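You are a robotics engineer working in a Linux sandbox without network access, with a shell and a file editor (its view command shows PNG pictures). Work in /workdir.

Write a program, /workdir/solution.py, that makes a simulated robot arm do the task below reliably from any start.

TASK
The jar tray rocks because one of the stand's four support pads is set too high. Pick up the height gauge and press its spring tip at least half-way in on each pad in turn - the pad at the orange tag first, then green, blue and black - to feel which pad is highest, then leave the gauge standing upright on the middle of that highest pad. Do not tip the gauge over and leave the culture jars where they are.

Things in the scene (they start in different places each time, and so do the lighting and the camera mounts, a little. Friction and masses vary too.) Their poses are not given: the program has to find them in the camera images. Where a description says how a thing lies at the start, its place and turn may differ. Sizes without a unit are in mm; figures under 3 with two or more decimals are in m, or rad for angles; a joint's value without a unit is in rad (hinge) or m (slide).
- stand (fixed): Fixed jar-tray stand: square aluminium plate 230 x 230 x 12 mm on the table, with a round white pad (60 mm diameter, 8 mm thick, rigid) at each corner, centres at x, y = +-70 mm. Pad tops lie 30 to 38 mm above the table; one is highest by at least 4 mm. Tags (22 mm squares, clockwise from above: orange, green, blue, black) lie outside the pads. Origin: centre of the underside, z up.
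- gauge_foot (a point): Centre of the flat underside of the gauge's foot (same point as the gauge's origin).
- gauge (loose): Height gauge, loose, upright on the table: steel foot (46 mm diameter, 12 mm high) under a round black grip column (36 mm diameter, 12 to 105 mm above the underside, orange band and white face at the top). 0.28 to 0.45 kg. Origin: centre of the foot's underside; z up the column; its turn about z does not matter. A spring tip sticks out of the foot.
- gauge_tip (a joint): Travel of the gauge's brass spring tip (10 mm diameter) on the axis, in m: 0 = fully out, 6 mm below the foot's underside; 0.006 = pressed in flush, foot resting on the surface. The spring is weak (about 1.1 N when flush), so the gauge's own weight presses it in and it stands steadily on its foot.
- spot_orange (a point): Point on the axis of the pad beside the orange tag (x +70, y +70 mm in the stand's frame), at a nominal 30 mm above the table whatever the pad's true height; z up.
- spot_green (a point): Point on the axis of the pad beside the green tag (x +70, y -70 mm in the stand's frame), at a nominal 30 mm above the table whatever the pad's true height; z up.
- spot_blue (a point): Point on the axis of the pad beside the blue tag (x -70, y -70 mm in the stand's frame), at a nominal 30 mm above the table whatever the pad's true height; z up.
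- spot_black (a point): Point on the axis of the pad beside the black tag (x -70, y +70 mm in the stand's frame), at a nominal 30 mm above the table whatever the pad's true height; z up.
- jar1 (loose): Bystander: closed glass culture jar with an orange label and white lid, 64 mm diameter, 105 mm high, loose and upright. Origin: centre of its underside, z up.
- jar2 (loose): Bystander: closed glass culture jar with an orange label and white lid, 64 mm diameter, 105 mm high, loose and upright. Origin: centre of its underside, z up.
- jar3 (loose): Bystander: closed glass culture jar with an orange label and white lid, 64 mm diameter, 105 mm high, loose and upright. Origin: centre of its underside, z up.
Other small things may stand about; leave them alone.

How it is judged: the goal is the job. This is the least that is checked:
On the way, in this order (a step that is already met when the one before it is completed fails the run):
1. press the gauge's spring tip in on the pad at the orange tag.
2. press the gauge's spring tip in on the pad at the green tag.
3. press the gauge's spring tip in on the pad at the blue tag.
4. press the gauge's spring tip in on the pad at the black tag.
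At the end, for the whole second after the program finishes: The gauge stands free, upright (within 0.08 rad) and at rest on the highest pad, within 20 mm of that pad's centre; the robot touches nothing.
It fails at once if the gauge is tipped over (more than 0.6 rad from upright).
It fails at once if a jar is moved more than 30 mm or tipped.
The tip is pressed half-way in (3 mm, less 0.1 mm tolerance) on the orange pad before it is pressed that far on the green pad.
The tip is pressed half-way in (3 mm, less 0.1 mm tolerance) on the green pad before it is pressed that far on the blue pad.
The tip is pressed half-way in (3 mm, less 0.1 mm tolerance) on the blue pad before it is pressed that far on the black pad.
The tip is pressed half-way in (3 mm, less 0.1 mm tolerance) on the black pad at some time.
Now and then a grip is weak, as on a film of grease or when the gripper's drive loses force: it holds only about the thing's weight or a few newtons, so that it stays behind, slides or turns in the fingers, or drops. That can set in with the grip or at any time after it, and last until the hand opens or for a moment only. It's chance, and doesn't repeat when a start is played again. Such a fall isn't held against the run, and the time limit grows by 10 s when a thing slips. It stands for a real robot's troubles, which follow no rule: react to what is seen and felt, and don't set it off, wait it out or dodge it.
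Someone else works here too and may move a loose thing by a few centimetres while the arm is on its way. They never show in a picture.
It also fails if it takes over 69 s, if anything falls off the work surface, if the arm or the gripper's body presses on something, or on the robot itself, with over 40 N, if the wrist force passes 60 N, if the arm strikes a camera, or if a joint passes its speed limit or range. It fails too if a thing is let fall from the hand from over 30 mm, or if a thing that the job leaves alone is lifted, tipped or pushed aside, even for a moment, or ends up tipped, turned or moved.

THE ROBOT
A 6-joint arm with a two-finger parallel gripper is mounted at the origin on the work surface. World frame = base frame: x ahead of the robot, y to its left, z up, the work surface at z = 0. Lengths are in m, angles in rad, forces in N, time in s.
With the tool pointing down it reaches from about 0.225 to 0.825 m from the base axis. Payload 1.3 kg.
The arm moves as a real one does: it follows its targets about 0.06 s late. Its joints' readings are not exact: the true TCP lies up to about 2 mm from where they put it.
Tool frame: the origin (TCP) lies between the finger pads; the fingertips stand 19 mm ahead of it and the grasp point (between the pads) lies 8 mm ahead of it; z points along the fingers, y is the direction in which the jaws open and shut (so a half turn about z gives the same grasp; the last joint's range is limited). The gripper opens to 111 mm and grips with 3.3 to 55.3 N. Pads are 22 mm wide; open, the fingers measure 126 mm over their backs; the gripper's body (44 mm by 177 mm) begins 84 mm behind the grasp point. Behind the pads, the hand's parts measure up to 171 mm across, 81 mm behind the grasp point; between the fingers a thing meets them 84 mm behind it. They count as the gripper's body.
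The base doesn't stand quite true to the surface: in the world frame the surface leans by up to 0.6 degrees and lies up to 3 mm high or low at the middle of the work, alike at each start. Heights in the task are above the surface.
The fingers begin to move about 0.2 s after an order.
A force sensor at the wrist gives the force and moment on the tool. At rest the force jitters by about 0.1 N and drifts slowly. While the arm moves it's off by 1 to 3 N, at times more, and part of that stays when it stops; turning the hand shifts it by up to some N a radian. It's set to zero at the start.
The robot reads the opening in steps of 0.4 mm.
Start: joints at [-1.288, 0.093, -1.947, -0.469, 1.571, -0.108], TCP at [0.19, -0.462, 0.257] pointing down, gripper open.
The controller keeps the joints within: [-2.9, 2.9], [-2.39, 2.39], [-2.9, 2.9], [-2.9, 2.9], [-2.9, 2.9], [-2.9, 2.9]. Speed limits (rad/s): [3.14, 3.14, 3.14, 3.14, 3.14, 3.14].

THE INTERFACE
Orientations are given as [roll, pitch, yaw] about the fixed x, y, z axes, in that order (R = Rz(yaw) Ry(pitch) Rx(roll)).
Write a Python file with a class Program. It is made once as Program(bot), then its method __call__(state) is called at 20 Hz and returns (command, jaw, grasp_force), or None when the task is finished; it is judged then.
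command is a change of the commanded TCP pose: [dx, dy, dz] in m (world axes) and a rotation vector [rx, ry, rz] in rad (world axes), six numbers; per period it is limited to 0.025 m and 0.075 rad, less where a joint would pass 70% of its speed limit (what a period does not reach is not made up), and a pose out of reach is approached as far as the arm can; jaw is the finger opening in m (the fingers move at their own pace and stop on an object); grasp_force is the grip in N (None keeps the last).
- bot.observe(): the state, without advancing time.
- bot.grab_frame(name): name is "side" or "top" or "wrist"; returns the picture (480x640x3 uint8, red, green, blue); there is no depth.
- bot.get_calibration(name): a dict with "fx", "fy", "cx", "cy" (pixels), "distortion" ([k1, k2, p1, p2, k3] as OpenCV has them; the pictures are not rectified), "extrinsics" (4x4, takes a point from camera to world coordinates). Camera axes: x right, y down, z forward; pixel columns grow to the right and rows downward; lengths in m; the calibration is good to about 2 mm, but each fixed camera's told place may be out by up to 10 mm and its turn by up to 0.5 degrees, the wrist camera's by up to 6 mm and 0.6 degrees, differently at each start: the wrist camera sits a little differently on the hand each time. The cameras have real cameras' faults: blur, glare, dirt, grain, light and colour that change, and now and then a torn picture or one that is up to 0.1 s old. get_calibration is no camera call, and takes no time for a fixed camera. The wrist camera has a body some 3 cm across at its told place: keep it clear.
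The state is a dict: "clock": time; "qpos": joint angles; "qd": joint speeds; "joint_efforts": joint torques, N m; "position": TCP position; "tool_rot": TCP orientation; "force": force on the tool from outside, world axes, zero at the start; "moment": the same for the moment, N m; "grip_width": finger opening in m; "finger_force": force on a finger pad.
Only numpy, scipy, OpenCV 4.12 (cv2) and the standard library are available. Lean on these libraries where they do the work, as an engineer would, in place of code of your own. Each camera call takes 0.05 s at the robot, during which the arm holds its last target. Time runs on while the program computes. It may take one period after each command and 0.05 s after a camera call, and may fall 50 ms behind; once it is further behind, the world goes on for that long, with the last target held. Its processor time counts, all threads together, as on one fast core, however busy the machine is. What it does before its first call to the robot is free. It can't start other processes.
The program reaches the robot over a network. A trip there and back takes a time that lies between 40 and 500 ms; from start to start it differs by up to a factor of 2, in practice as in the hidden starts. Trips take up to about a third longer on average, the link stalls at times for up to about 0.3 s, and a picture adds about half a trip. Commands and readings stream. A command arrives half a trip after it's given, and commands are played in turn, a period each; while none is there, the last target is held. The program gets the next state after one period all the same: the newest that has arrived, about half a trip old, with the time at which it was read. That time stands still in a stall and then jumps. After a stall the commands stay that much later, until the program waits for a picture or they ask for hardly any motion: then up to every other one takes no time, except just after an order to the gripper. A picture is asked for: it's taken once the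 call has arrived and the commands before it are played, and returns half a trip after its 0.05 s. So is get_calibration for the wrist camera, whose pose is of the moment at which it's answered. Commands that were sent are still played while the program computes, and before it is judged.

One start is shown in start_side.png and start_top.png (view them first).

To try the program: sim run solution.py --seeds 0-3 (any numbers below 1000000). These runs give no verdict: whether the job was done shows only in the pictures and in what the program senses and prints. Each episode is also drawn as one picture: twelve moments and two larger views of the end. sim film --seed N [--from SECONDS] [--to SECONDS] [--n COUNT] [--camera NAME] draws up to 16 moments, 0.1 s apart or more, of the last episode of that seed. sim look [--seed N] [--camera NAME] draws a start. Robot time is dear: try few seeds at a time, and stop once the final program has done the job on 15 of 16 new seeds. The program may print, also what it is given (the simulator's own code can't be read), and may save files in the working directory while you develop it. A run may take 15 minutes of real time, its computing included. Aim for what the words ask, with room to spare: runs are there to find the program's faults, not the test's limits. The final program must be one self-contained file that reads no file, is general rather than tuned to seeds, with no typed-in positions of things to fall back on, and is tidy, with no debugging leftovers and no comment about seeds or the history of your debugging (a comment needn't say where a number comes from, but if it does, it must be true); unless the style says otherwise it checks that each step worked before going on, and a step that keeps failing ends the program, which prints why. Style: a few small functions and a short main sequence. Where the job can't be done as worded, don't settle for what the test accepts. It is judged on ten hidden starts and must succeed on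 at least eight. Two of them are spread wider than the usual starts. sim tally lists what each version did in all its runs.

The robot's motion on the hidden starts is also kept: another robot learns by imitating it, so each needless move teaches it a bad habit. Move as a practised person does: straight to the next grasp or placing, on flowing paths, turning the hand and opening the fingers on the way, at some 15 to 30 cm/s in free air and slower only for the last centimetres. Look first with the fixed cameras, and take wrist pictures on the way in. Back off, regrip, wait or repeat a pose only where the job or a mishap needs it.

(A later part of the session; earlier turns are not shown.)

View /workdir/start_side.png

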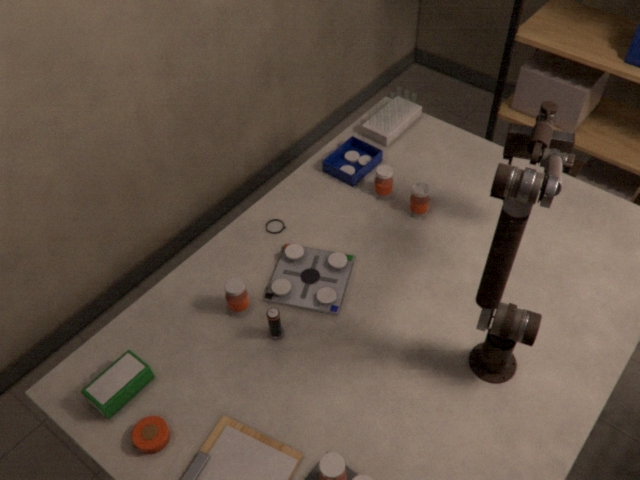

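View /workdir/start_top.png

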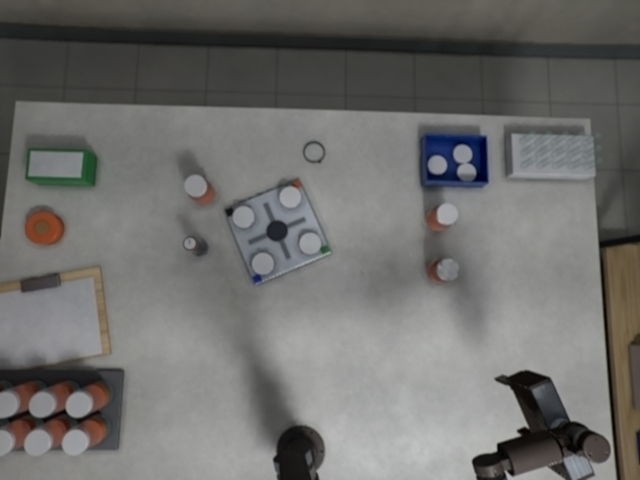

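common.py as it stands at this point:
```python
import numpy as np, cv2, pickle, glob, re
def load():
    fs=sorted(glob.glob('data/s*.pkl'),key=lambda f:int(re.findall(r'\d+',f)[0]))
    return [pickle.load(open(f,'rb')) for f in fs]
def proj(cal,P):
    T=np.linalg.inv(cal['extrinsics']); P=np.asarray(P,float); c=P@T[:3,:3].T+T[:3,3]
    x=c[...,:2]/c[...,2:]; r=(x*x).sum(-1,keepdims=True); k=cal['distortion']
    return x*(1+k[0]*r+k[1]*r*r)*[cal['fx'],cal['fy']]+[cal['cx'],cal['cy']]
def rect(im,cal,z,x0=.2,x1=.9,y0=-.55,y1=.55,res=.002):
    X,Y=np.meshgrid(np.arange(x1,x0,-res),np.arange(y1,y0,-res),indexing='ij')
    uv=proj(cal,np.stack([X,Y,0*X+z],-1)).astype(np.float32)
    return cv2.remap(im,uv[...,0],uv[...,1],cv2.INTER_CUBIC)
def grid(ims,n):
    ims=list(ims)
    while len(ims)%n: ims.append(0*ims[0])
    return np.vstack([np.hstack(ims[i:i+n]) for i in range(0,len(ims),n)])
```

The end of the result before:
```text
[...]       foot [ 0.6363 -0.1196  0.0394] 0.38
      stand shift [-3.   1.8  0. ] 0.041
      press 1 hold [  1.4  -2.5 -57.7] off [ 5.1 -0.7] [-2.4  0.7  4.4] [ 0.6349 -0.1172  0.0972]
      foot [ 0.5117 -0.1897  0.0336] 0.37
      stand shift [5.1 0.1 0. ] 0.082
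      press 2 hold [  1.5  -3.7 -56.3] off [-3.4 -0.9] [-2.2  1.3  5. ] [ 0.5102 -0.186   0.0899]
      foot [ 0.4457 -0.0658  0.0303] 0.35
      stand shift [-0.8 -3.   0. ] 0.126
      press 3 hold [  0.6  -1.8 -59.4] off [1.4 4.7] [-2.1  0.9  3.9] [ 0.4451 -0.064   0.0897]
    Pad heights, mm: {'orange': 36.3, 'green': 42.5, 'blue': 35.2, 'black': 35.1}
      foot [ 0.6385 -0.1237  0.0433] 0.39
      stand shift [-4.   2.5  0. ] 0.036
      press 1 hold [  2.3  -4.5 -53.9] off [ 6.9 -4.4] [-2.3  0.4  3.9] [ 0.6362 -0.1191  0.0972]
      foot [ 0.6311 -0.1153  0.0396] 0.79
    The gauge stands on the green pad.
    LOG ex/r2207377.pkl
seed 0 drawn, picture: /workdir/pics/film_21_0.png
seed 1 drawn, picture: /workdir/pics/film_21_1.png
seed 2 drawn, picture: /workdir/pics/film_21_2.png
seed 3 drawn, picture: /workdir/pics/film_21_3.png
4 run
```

```bash
cd /workdir; cat > wp.py <<'E'
from common import *
import sys
ims=[]
for f in sys.argv[2:]:
    L,P,*_=pickle.load(open(f'ex/r{f}.pkl','rb'))
    W=[p[1][...,::-1] for p in P if p[0]=='wrist']
    ims+=[W[i] if i<len(W) else 0*W[0] for i in eval(sys.argv[1])]
cv2.imwrite('m.png',grid(ims,4))
E
python3 wp.py 1,2,3,4 2207390 2207402 2207403 2207377
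```

View /workdir/m.png

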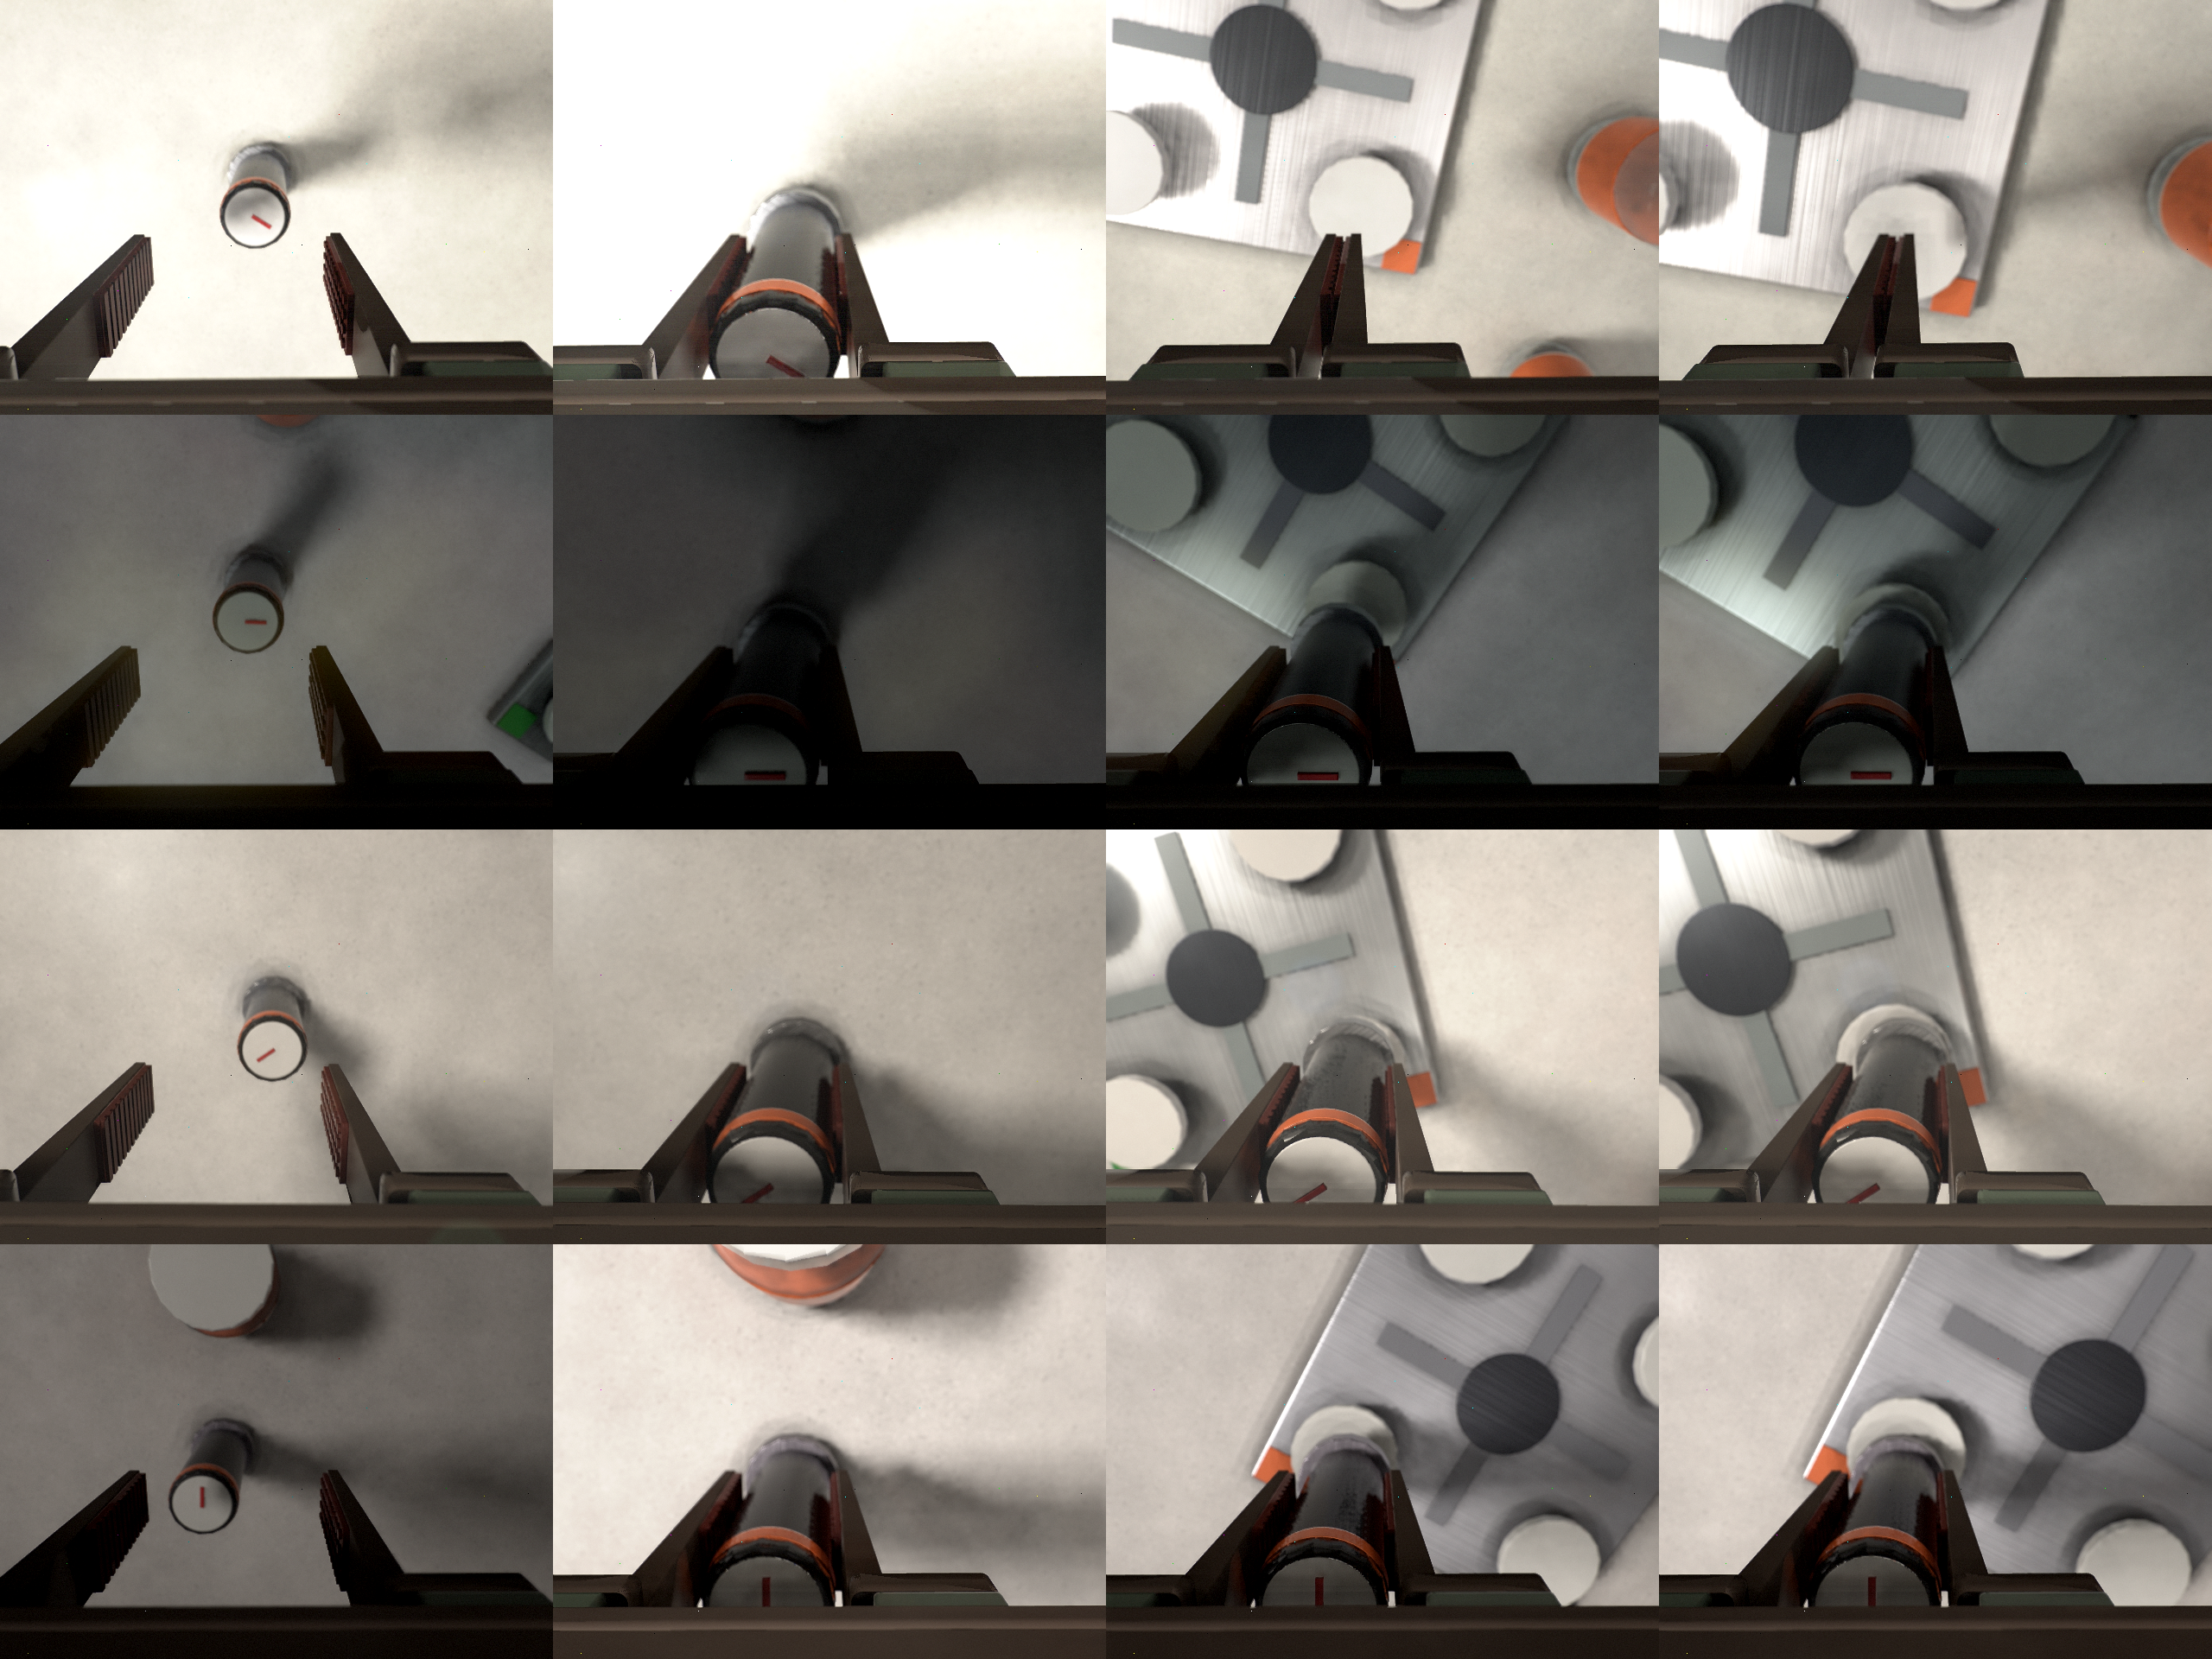

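```bash
cd /workdir; cat > tl.py <<'E'
from common import *
import sys
L,P,*_=pickle.load(open(f'ex/r{sys.argv[1]}.pkl','rb'))
np.set_printoptions(precision=4,suppress=True,linewidth=200)
for l in L:
    if float(sys.argv[2])<=l['clock']<=float(sys.argv[3]):
        print(l['tag'][-22:],'%.2f'%l['clock'],(l['position']*1e3).round(1),((l['position']-l['target'][:3])*1e3).round(0),l['force'].round(1),l['moment'].round(2),'%.1f %.1f'%(l['grip_width']*1e3,l['finger_force']))
E
python3 tl.py 2207390 4 9.5; sim film --seed 0 --from 5.5 --to 9 --n 12 --camera wrist
```

View /workdir/pics/film_21_0.png

```text
pick_up/move 4.04 [459.2 302.5 164.6] [ 0. -3.  2.] [-2.3 -0.8 -0.4] [-0.01  0.09  0.02] 69.9 0.0
pick_up/move 4.08 [459.9 301.9 164.7] [ 1. -3.  4.] [-2.1 -1.3 -0.5] [0.   0.08 0.01] 69.9 0.0
pick_up/move 4.14 [460.8 300.3 164. ] [ 1. -4.  7.] [-2.1 -2.  -0.9] [-0.02  0.06  0.02] 69.9 0.0
pick_up/move 4.18 [460.9 300.7 162.9] [ 0. -3. 11.] [-2.3 -2.  -0.9] [-0.01  0.12 -0.01] 69.9 0.0
pick_up/move 4.24 [461.9 303.2 161.7] [ 1.  1. 14.] [-2.  -1.5 -0. ] [-0.02  0.08  0.01] 69.9 0.0
pick_up/move 4.29 [463.2 304.8 159.8] [ 1.  3. 18.] [-2.1 -0.1  0.1] [0.07 0.06 0.  ] 69.9 0.0
pick_up/move 4.33 [463.9 304.5 156.5] [ 2.  3. 20.] [-2.5 -0.9 -0.1] [0.01 0.08 0.03] 69.9 0.0
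pick_up/move 4.39 [463.4 303.8 149.5] [ 1.  3. 18.] [-3.  -0.2 -1. ] [-0.02  0.07  0.03] 69.9 0.0
pick_up/move 4.43 [463.1 303.4 144.4] [ 0.  3. 19.] [-3.  -0.8 -1.1] [-0.01  0.09  0.  ] 69.9 0.0
pick_up/move 4.49 [463.3 303.  137.9] [ 1.  2. 18.] [-1.9 -0.4 -1. ] [-0.02  0.08  0.03] 69.9 0.0
pick_up/move 4.54 [463.6 302.8 132.3] [ 1.  2. 19.] [-1.4 -0.2 -1.1] [0.01 0.08 0.02] 69.9 0.0
pick_up/move 4.59 [463.6 302.8 126.4] [ 1.  2. 19.] [-1.7 -1.1 -1.5] [-0.01  0.09  0.01] 69.9 0.0
pick_up/move 4.64 [463.6 302.8 120.5] [ 1.  2. 19.] [-1.4 -0.9 -1. ] [-0.02  0.09  0.02] 69.9 0.0
pick_up/move 4.69 [463.6 302.8 114.6] [ 1.  2. 19.] [-2.7 -2.1 -0.4] [-0.    0.07  0.02] 69.9 0.0
pick_up/move 4.74 [463.6 302.8 108.8] [ 1.  2. 19.] [-1.9 -1.8 -0.4] [-0.02  0.08  0.02] 69.9 0.0
pick_up/move 4.79 [463.6 302.8 102.9] [ 1.  2. 19.] [-2.5 -1.3 -1.2] [-0.01  0.08  0.01] 69.9 0.0
pick_up/move 4.83 [463.6 302.8  98. ] [ 1.  2. 19.] [-2.  -1.2 -1.3] [-0.01  0.06  0.01] 69.9 0.0
pick_up/move 4.89 [463.7 302.8  91.1] [ 1.  2. 18.] [-1.9 -1.3 -0.3] [-0.02  0.08  0.03] 69.9 0.0
pick_up/move 4.94 [463.7 302.8  85.2] [ 1.  2. 18.] [-1.4 -0.8 -0.1] [-0.01  0.09  0.01] 69.9 0.0
pick_up/move 4.99 [463.7 302.8  79.4] [ 1.  2. 16.] [-1.1 -1.1 -0.6] [-0.01  0.07  0.03] 69.9 0.0
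pick_up/move 5.04 [463.6 302.8  73.6] [ 1.  2. 13.] [-2.2 -1.5 -1.3] [-0.    0.07  0.02] 69.9 0.0
pick_up/move 5.09 [463.4 302.7  68.4] [ 1.  2. 10.] [-2.6 -0.9 -2. ] [0.01 0.07 0.02] 69.9 0.0
pick_up/move 5.14 [463.1 302.5  64. ] [0. 2. 6.] [-3.5 -1.7 -2.9] [-0.02  0.08  0.02] 69.9 0.0
pick_up/move 5.19 [462.8 302.3  61. ] [0. 2. 3.] [-2.8 -2.1 -1.3] [-0.01  0.1   0.02] 69.9 0.0
pick_up/wait 5.24 [462.9 301.9  59.3] [0. 1. 1.] [-2.  -1.6 -0.8] [-0.01  0.07  0.02] 69.9 0.0
pick_up/wait 5.29 [463.1 301.7  58.8] [0. 1. 1.] [-2.1 -1.3 -0.9] [-0.    0.08  0.03] 69.9 0.0
pick_up/wait 5.34 [463.3 301.5  58.8] [1. 1. 1.] [-2.2 -1.  -0.7] [-0.01  0.08  0.02] 69.9 0.0
pick_up/wait 5.39 [463.4 301.3  58.9] [1. 1. 1.] [-2.2 -0.8 -0.7] [0.01 0.06 0.03] 69.9 0.0
pick_up/wait 5.44 [463.4 301.   58.7] [1. 0. 1.] [-2.3 -1.1 -0.6] [-0.02  0.08  0.01] 69.9 0.0
pick_up/wait 5.48 [463.3 300.9  58.6] [1. 0. 1.] [-2.2 -1.2 -0.7] [-0.02  0.07  0.02] 69.9 0.0
pick_up/wait 5.54 [463.3 300.7  58.6] [ 1. -0.  1.] [-2.1 -1.1 -0.7] [0.   0.06 0.02] 65.6 0.0
pick_up/wait 5.59 [463.3 300.6  58.5] [ 1. -0.  1.] [-2.4 -1.  -0.7] [-0.02  0.08  0.02] 59.1 0.0
pick_up/wait 5.64 [463.3 300.5  58.5] [ 1. -0.  0.] [-2.3 -1.  -0.8] [-0.02  0.09  0.02] 51.3 0.0
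pick_up/wait 5.69 [463.3 300.4  58.5] [ 1. -0.  0.] [-2.2 -1.1 -0.6] [0.01 0.07 0.02] 43.6 0.0
pick_up/wait 5.73 [463.2 300.4  58.4] [ 1. -0.  0.] [-1.7 -1.7 -0.5] [0.01 0.07 0.02] 37.1 0.6
stand_on/carry/move 5.79 [463.  300.8  58.4] [0. 0. 0.] [-2.  -0.8 -0.9] [0.01 0.03 0.03] 35.1 45.0
stand_on/carry/move 5.96 [463.1 300.8  58.4] [ 0.  0. -0.] [-2.  -0.6 -1. ] [-0.01  0.04  0.02] 35.5 22.0
stand_on/carry/move 6.00 [463.  300.8  58.4] [ 0.  0. -2.] [-1.9 -0.6 -0.8] [0.   0.06 0.02] 35.5 15.7
stand_on/carry/move 6.06 [463.1 300.8  58.4] [ 0.  0. -5.] [-2.  -0.7 -0.9] [0.01 0.03 0.02] 35.5 14.7
stand_on/carry/move 6.11 [463.  300.8  58.4] [ 0.  0. -9.] [-2.1 -0.7 -0.9] [0.02 0.05 0.02] 35.5 14.6
stand_on/carry/move 6.15 [462.8 300.8  58.5] [  0.   0. -14.] [-0.9  0.1 -0.5] [ 0.14 -0.15  0.03] 35.5 14.6
stand_on/carry/move 6.21 [460.7 299.6  58.9] [ -2.  -1. -19.] [-2.7 -1.6 -2.6] [-0.02  0.06  0.02] 35.5 14.6
stand_on/carry/move 6.26 [459.4 299.   61.5] [ -3.  -2. -22.] [-3.1 -1.6 -2.9] [0.01 0.04 0.  ] 35.5 14.6
stand_on/carry/move 6.31 [458.9 298.7  66.8] [ -4.  -2. -22.] [-3.4 -1.8 -2.5] [0.04 0.1  0.03] 35.5 14.6
stand_on/carry/move 6.36 [458.9 298.9  72.8] [ -4.  -2. -22.] [-2.4 -1.2 -2.2] [-0.01  0.08  0.04] 35.5 14.6
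stand_on/carry/move 6.41 [459.2 298.9  79. ] [ -3.  -2. -22.] [-2.5 -1.  -2.2] [0.02 0.07 0.02] 35.5 14.6
stand_on/carry/move 6.46 [459.3 299.   84.9] [ -3.  -2. -21.] [-2.3 -1.1 -2.6] [0.03 0.09 0.04] 35.5 14.6
stand_on/carry/move 6.51 [459.3 299.   90.6] [ -4.  -0. -20.] [-4.  -1.4 -2.5] [0.02 0.07 0.04] 35.5 14.6
stand_on/carry/move 6.56 [459.3 299.   96.2] [ -4.   2. -19.] [-3.8 -2.2 -2.3] [0.02 0.07 0.03] 35.5 14.6
stand_on/carry/move 6.61 [459.3 299.  101.8] [ -5.   7. -16.] [-2.7 -1.  -2.1] [ 0.05  0.08 -0.  ] 35.5 14.6
stand_on/carry/move 6.66 [459.2 298.7 107. ] [ -6.  14. -13.] [-0.7 -0.6 -2.1] [0.08 0.08 0.03] 35.5 14.6
stand_on/carry/move 6.71 [459.2 298.2 111.9] [-8. 22. -9.] [-0.8 -0.4 -1. ] [0.1  0.07 0.02] 35.5 14.6
stand_on/carry/move 6.76 [459.4 296.6 116.1] [-9. 29. -5.] [-4.8  1.9 -1.8] [0.37 0.34 0.03] 35.1 14.6
stand_on/carry/move 6.80 [463.6 290.7 119.8] [-7. 33. -1.] [-2.9 -0.3 -1.5] [0.17 0.13 0.03] 34.7 14.6
stand_on/carry/move 6.86 [469.6 279.6 124.7] [-2. 31.  3.] [ 0.  -1.1  3.1] [ 0.07 -0.06  0.02] 18.9 0.2
stand_on/carry/move 6.91 [471.9 267.6 124.7] [-2. 29.  3.] [-3.9  0.8  1.6] [-0.04  0.07  0.02] 6.9 15.7
stand_on/carry/move 6.95 [473.6 257.5 124. ] [-2. 28.  3.] [-3.3 -0.8  0.6] [-0.06  0.09  0.01] 3.1 21.3
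stand_on/carry/move 7.01 [475.8 244.9 123.3] [-1. 25.  2.] [-2.6 -1.3 -0.4] [-0.02  0.09  0.03] 1.2 0.0
stand_on/carry/move 7.06 [478.5 233.3 123.4] [-0. 23.  2.] [-2.4 -1.6  0.2] [-0.    0.04  0.02] 0.4 0.0
stand_on/carry/move 7.11 [480.2 223.5 123.7] [-0. 23.  2.] [-2.7 -0.3  0. ] [-0.    0.11  0.03] 0.4 0.0
stand_on/carry/move 7.16 [481.2 215.7 123.8] [-1. 25.  2.] [-1.3  0.9  1.5] [-0.01  0.07  0.03] 0.4 0.0
stand_on/carry/move 7.20 [482.6 207.2 123.9] [-1. 26.  2.] [-2.8 -1.  -0.5] [0.01 0.09 0.03] 0.4 0.0
stand_on/carry/move 7.26 [484.5 196.3 124.2] [-1. 24.  2.] [-2.3 -0.  -1.3] [-0.02  0.09  0.03] 0.4 0.0
stand_on/carry/move 7.30 [485.8 188.5 124.3] [-2. 26.  2.] [-2.3 -1.2 -1.2] [-0.03  0.08  0.01] 0.4 0.0
stand_on/carry/move 7.36 [487.7 177.3 124.5] [-1. 24.  2.] [-1.7 -1.   0. ] [0.   0.09 0.02] 0.4 0.0
stand_on/carry/move 7.40 [489.1 169.3 124.6] [-2. 26.  2.] [-2.5 -0.4  0.6] [-0.02  0.08  0.02] 0.4 0.0
stand_on/carry/move 7.46 [491.  158.1 124.8] [-1. 24.  2.] [-2.3  0.4 -0.7] [-0.    0.08  0.02] 0.4 0.0
stand_on/carry/move 7.51 [492.7 148.5 125. ] [-2. 24.  2.] [-2.5 -0.5 -1. ] [0.02 0.07 0.01] 0.4 0.0
stand_on/carry/move 7.56 [494.3 138.9 125.2] [-2. 24.  2.] [-1.7 -0.2 -1.2] [0.   0.1  0.01] 0.4 0.0
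stand_on/carry/move 7.61 [496.  129.3 125.3] [-2. 24.  2.] [-2.3 -0.9 -1.7] [-0.01  0.08  0.03] 0.4 0.0
stand_on/carry/move 7.66 [497.6 119.7 125.5] [-2. 24.  2.] [-2.8 -1.5 -0.9] [0.   0.07 0.04] 0.4 0.0
stand_on/carry/move 7.71 [499.2 110.1 125.7] [-2. 24.  2.] [-2.5  0.2 -1. ] [0.   0.07 0.03] 0.4 0.0
stand_on/carry/move 7.76 [500.9 100.5 125.8] [-2. 24.  2.] [-2.7 -0.4  0.2] [-0.02  0.08  0.02] 0.4 0.0
stand_on/carry/move 7.80 [502.3  92.5 126. ] [-2. 26.  2.] [-1.9 -0.1 -0.5] [-0.01  0.08  0.02] 0.4 0.0
stand_on/carry/move 7.85 [504.   83.  126.2] [-2. 26.  2.] [-1.2 -0.7 -0.1] [0.01 0.05 0.02] 0.4 0.0
stand_on/carry/move 7.91 [505.7  71.7 126.3] [-2. 24.  2.] [-2.3  0.9  0.6] [0.02 0.06 0.01] 0.4 0.0
stand_on/carry/move 7.96 [506.9  62.1 126.2] [-3. 24.  2.] [-2.4 -0.5 -1. ] [-0.    0.08  0.02] 0.4 0.0
stand_on/carry/move 8.01 [508.1  52.6 126.3] [-3. 24.  2.] [-2.6 -1.7 -1.1] [0.01 0.07 0.01] 0.4 0.0
stand_on/carry/move 8.05 [508.8  44.6 126.3] [-4. 25.  2.] [-2.4 -0.3 -1.6] [-0.01  0.07  0.03] 0.4 0.0
stand_on/carry/move 8.11 [509.7  33.5 126.2] [-5. 24.  3.] [-2.7 -1.2 -0.1] [0.   0.09 0.01] 0.4 0.0
stand_on/carry/move 8.16 [511.   24.  126.8] [-5. 24.  3.] [-3.4 -1.2 -1. ] [-0.    0.09  0.02] 0.4 0.0
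stand_on/carry/move 8.21 [513.   14.5 128. ] [-5. 24.  5.] [-4.1 -0.   0.3] [0.   0.09 0.03] 0.4 0.0
stand_on/carry/move 8.26 [514.9   5.  128.5] [-5. 24.  5.] [-1.1 -1.6 -0.7] [0.   0.05 0.02] 0.4 0.0
stand_on/carry/move 8.31 [516.4  -4.5 128.4] [-5. 24.  5.] [-2.4 -1.6 -0.9] [-0.    0.1   0.03] 0.4 0.0
stand_on/carry/move 8.36 [517.9 -14.1 128.3] [-5. 24.  5.] [-2.7 -3.  -0.5] [-0.    0.08  0.02] 0.4 0.0
stand_on/carry/move 8.41 [519.6 -23.6 128.3] [-5. 24.  6.] [-2.2 -1.3 -0.2] [0.   0.08 0.02] 0.4 0.0
stand_on/carry/move 8.46 [521.2 -33.1 128.2] [-5. 24.  6.] [-3.  -1.  -0.2] [-0.02  0.08  0.02] 0.4 0.0
stand_on/carry/move 8.51 [522.9 -42.7 128. ] [-5. 24.  6.] [-2.6  0.9 -0.8] [0.   0.09 0.01] 0.4 0.0
stand_on/carry/move 8.56 [524.5 -52.2 127.9] [-6. 24.  6.] [-2.3 -1.9 -0.9] [-0.    0.09  0.01] 0.4 0.0
stand_on/carry/move 8.61 [526.1 -61.7 127.7] [-6. 24.  6.] [-2.2 -2.4 -2.2] [-0.01  0.07  0.02] 0.4 0.0
stand_on/carry/move 8.66 [527.8 -71.3 127.6] [-6. 24.  6.] [-2.  -3.2 -1.9] [-0.    0.08  0.02] 0.4 0.0
stand_on/carry/move 8.71 [529.4 -80.8 127.5] [-6. 24.  6.] [-2.2 -2.3  0.6] [-0.    0.07  0.02] 0.4 0.0
stand_on/carry/move 8.76 [531.  -90.3 127.3] [-6. 24.  6.] [-0.2 -0.5 -0.7] [0.01 0.08 0.01] 0.4 0.0
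stand_on/carry/move 8.81 [532.7 -99.9 127.2] [-6. 24.  6.] [-1.7 -0.7 -1.7] [-0.01  0.07  0.03] 0.4 0.0
stand_on/carry/move 8.86 [ 534.3 -109.4  127. ] [-6. 24.  6.] [-3.1 -1.  -2.3] [-0.02  0.08  0.03] 0.4 0.0
stand_on/carry/move 8.91 [ 535.9 -118.9  126.9] [-6. 24.  6.] [-2.3 -1.9 -0.5] [-0.02  0.08  0.04] 0.4 0.0
stand_on/carry/move 8.96 [ 537.6 -128.5  126.8] [-6. 24.  6.] [-2.9 -2.4 -0.9] [-0.02  0.09  0.01] 0.4 0.0
stand_on/carry/move 9.01 [ 539.2 -138.   126.6] [-6. 24.  6.] [-1.9 -1.1  0.4] [-0.01  0.09  0.01] 0.4 0.0
stand_on/carry/move 9.06 [ 540.9 -147.5  126.5] [-6. 24.  6.] [-3.5 -1.8 -0.3] [0.   0.09 0.03] 0.4 0.0
stand_on/carry/move 9.11 [ 542.7 -157.   126.1] [-6. 23.  6.] [-3.2 -1.4 -0.6] [-0.01  0.06  0.02] 0.4 0.0
stand_on/carry/move 9.15 [ 544.3 -164.7  125.6] [-5. 22.  5.] [-1.4 -1.  -0.1] [-0.01  0.07  0.01] 0.4 0.0
stand_on/carry/move 9.21 [ 546.3 -175.1  124.6] [-4. 16.  4.] [-3.  -2.4 -1.9] [0.   0.07 0.01] 0.4 0.0
stand_on/carry/move 9.26 [ 547.7 -183.7  123.7] [-3. 10.  3.] [-1.6 -1.4 -0.5] [-0.02  0.06  0.03] 0.4 0.0
stand_on/carry/move 9.30 [ 548.  -191.1  123.1] [-3.  4.  3.] [-2.1 -2.2 -1.6] [-0.04  0.05  0.03] 0.4 0.0
stand_on/carry/move 9.36 [ 549.6 -195.5  122.4] [-2. -0.  2.] [-1.4 -1.  -0.7] [-0.02  0.03  0.02] 0.4 0.0
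stand_on/feel 9.41 [ 550.2 -197.3  121.8] [-1. -2.  2.] [-2.3 -1.2 -0.2] [-0.01  0.06  0.02] 0.4 0.0
picture: /workdir/pics/part_0_0.png
```

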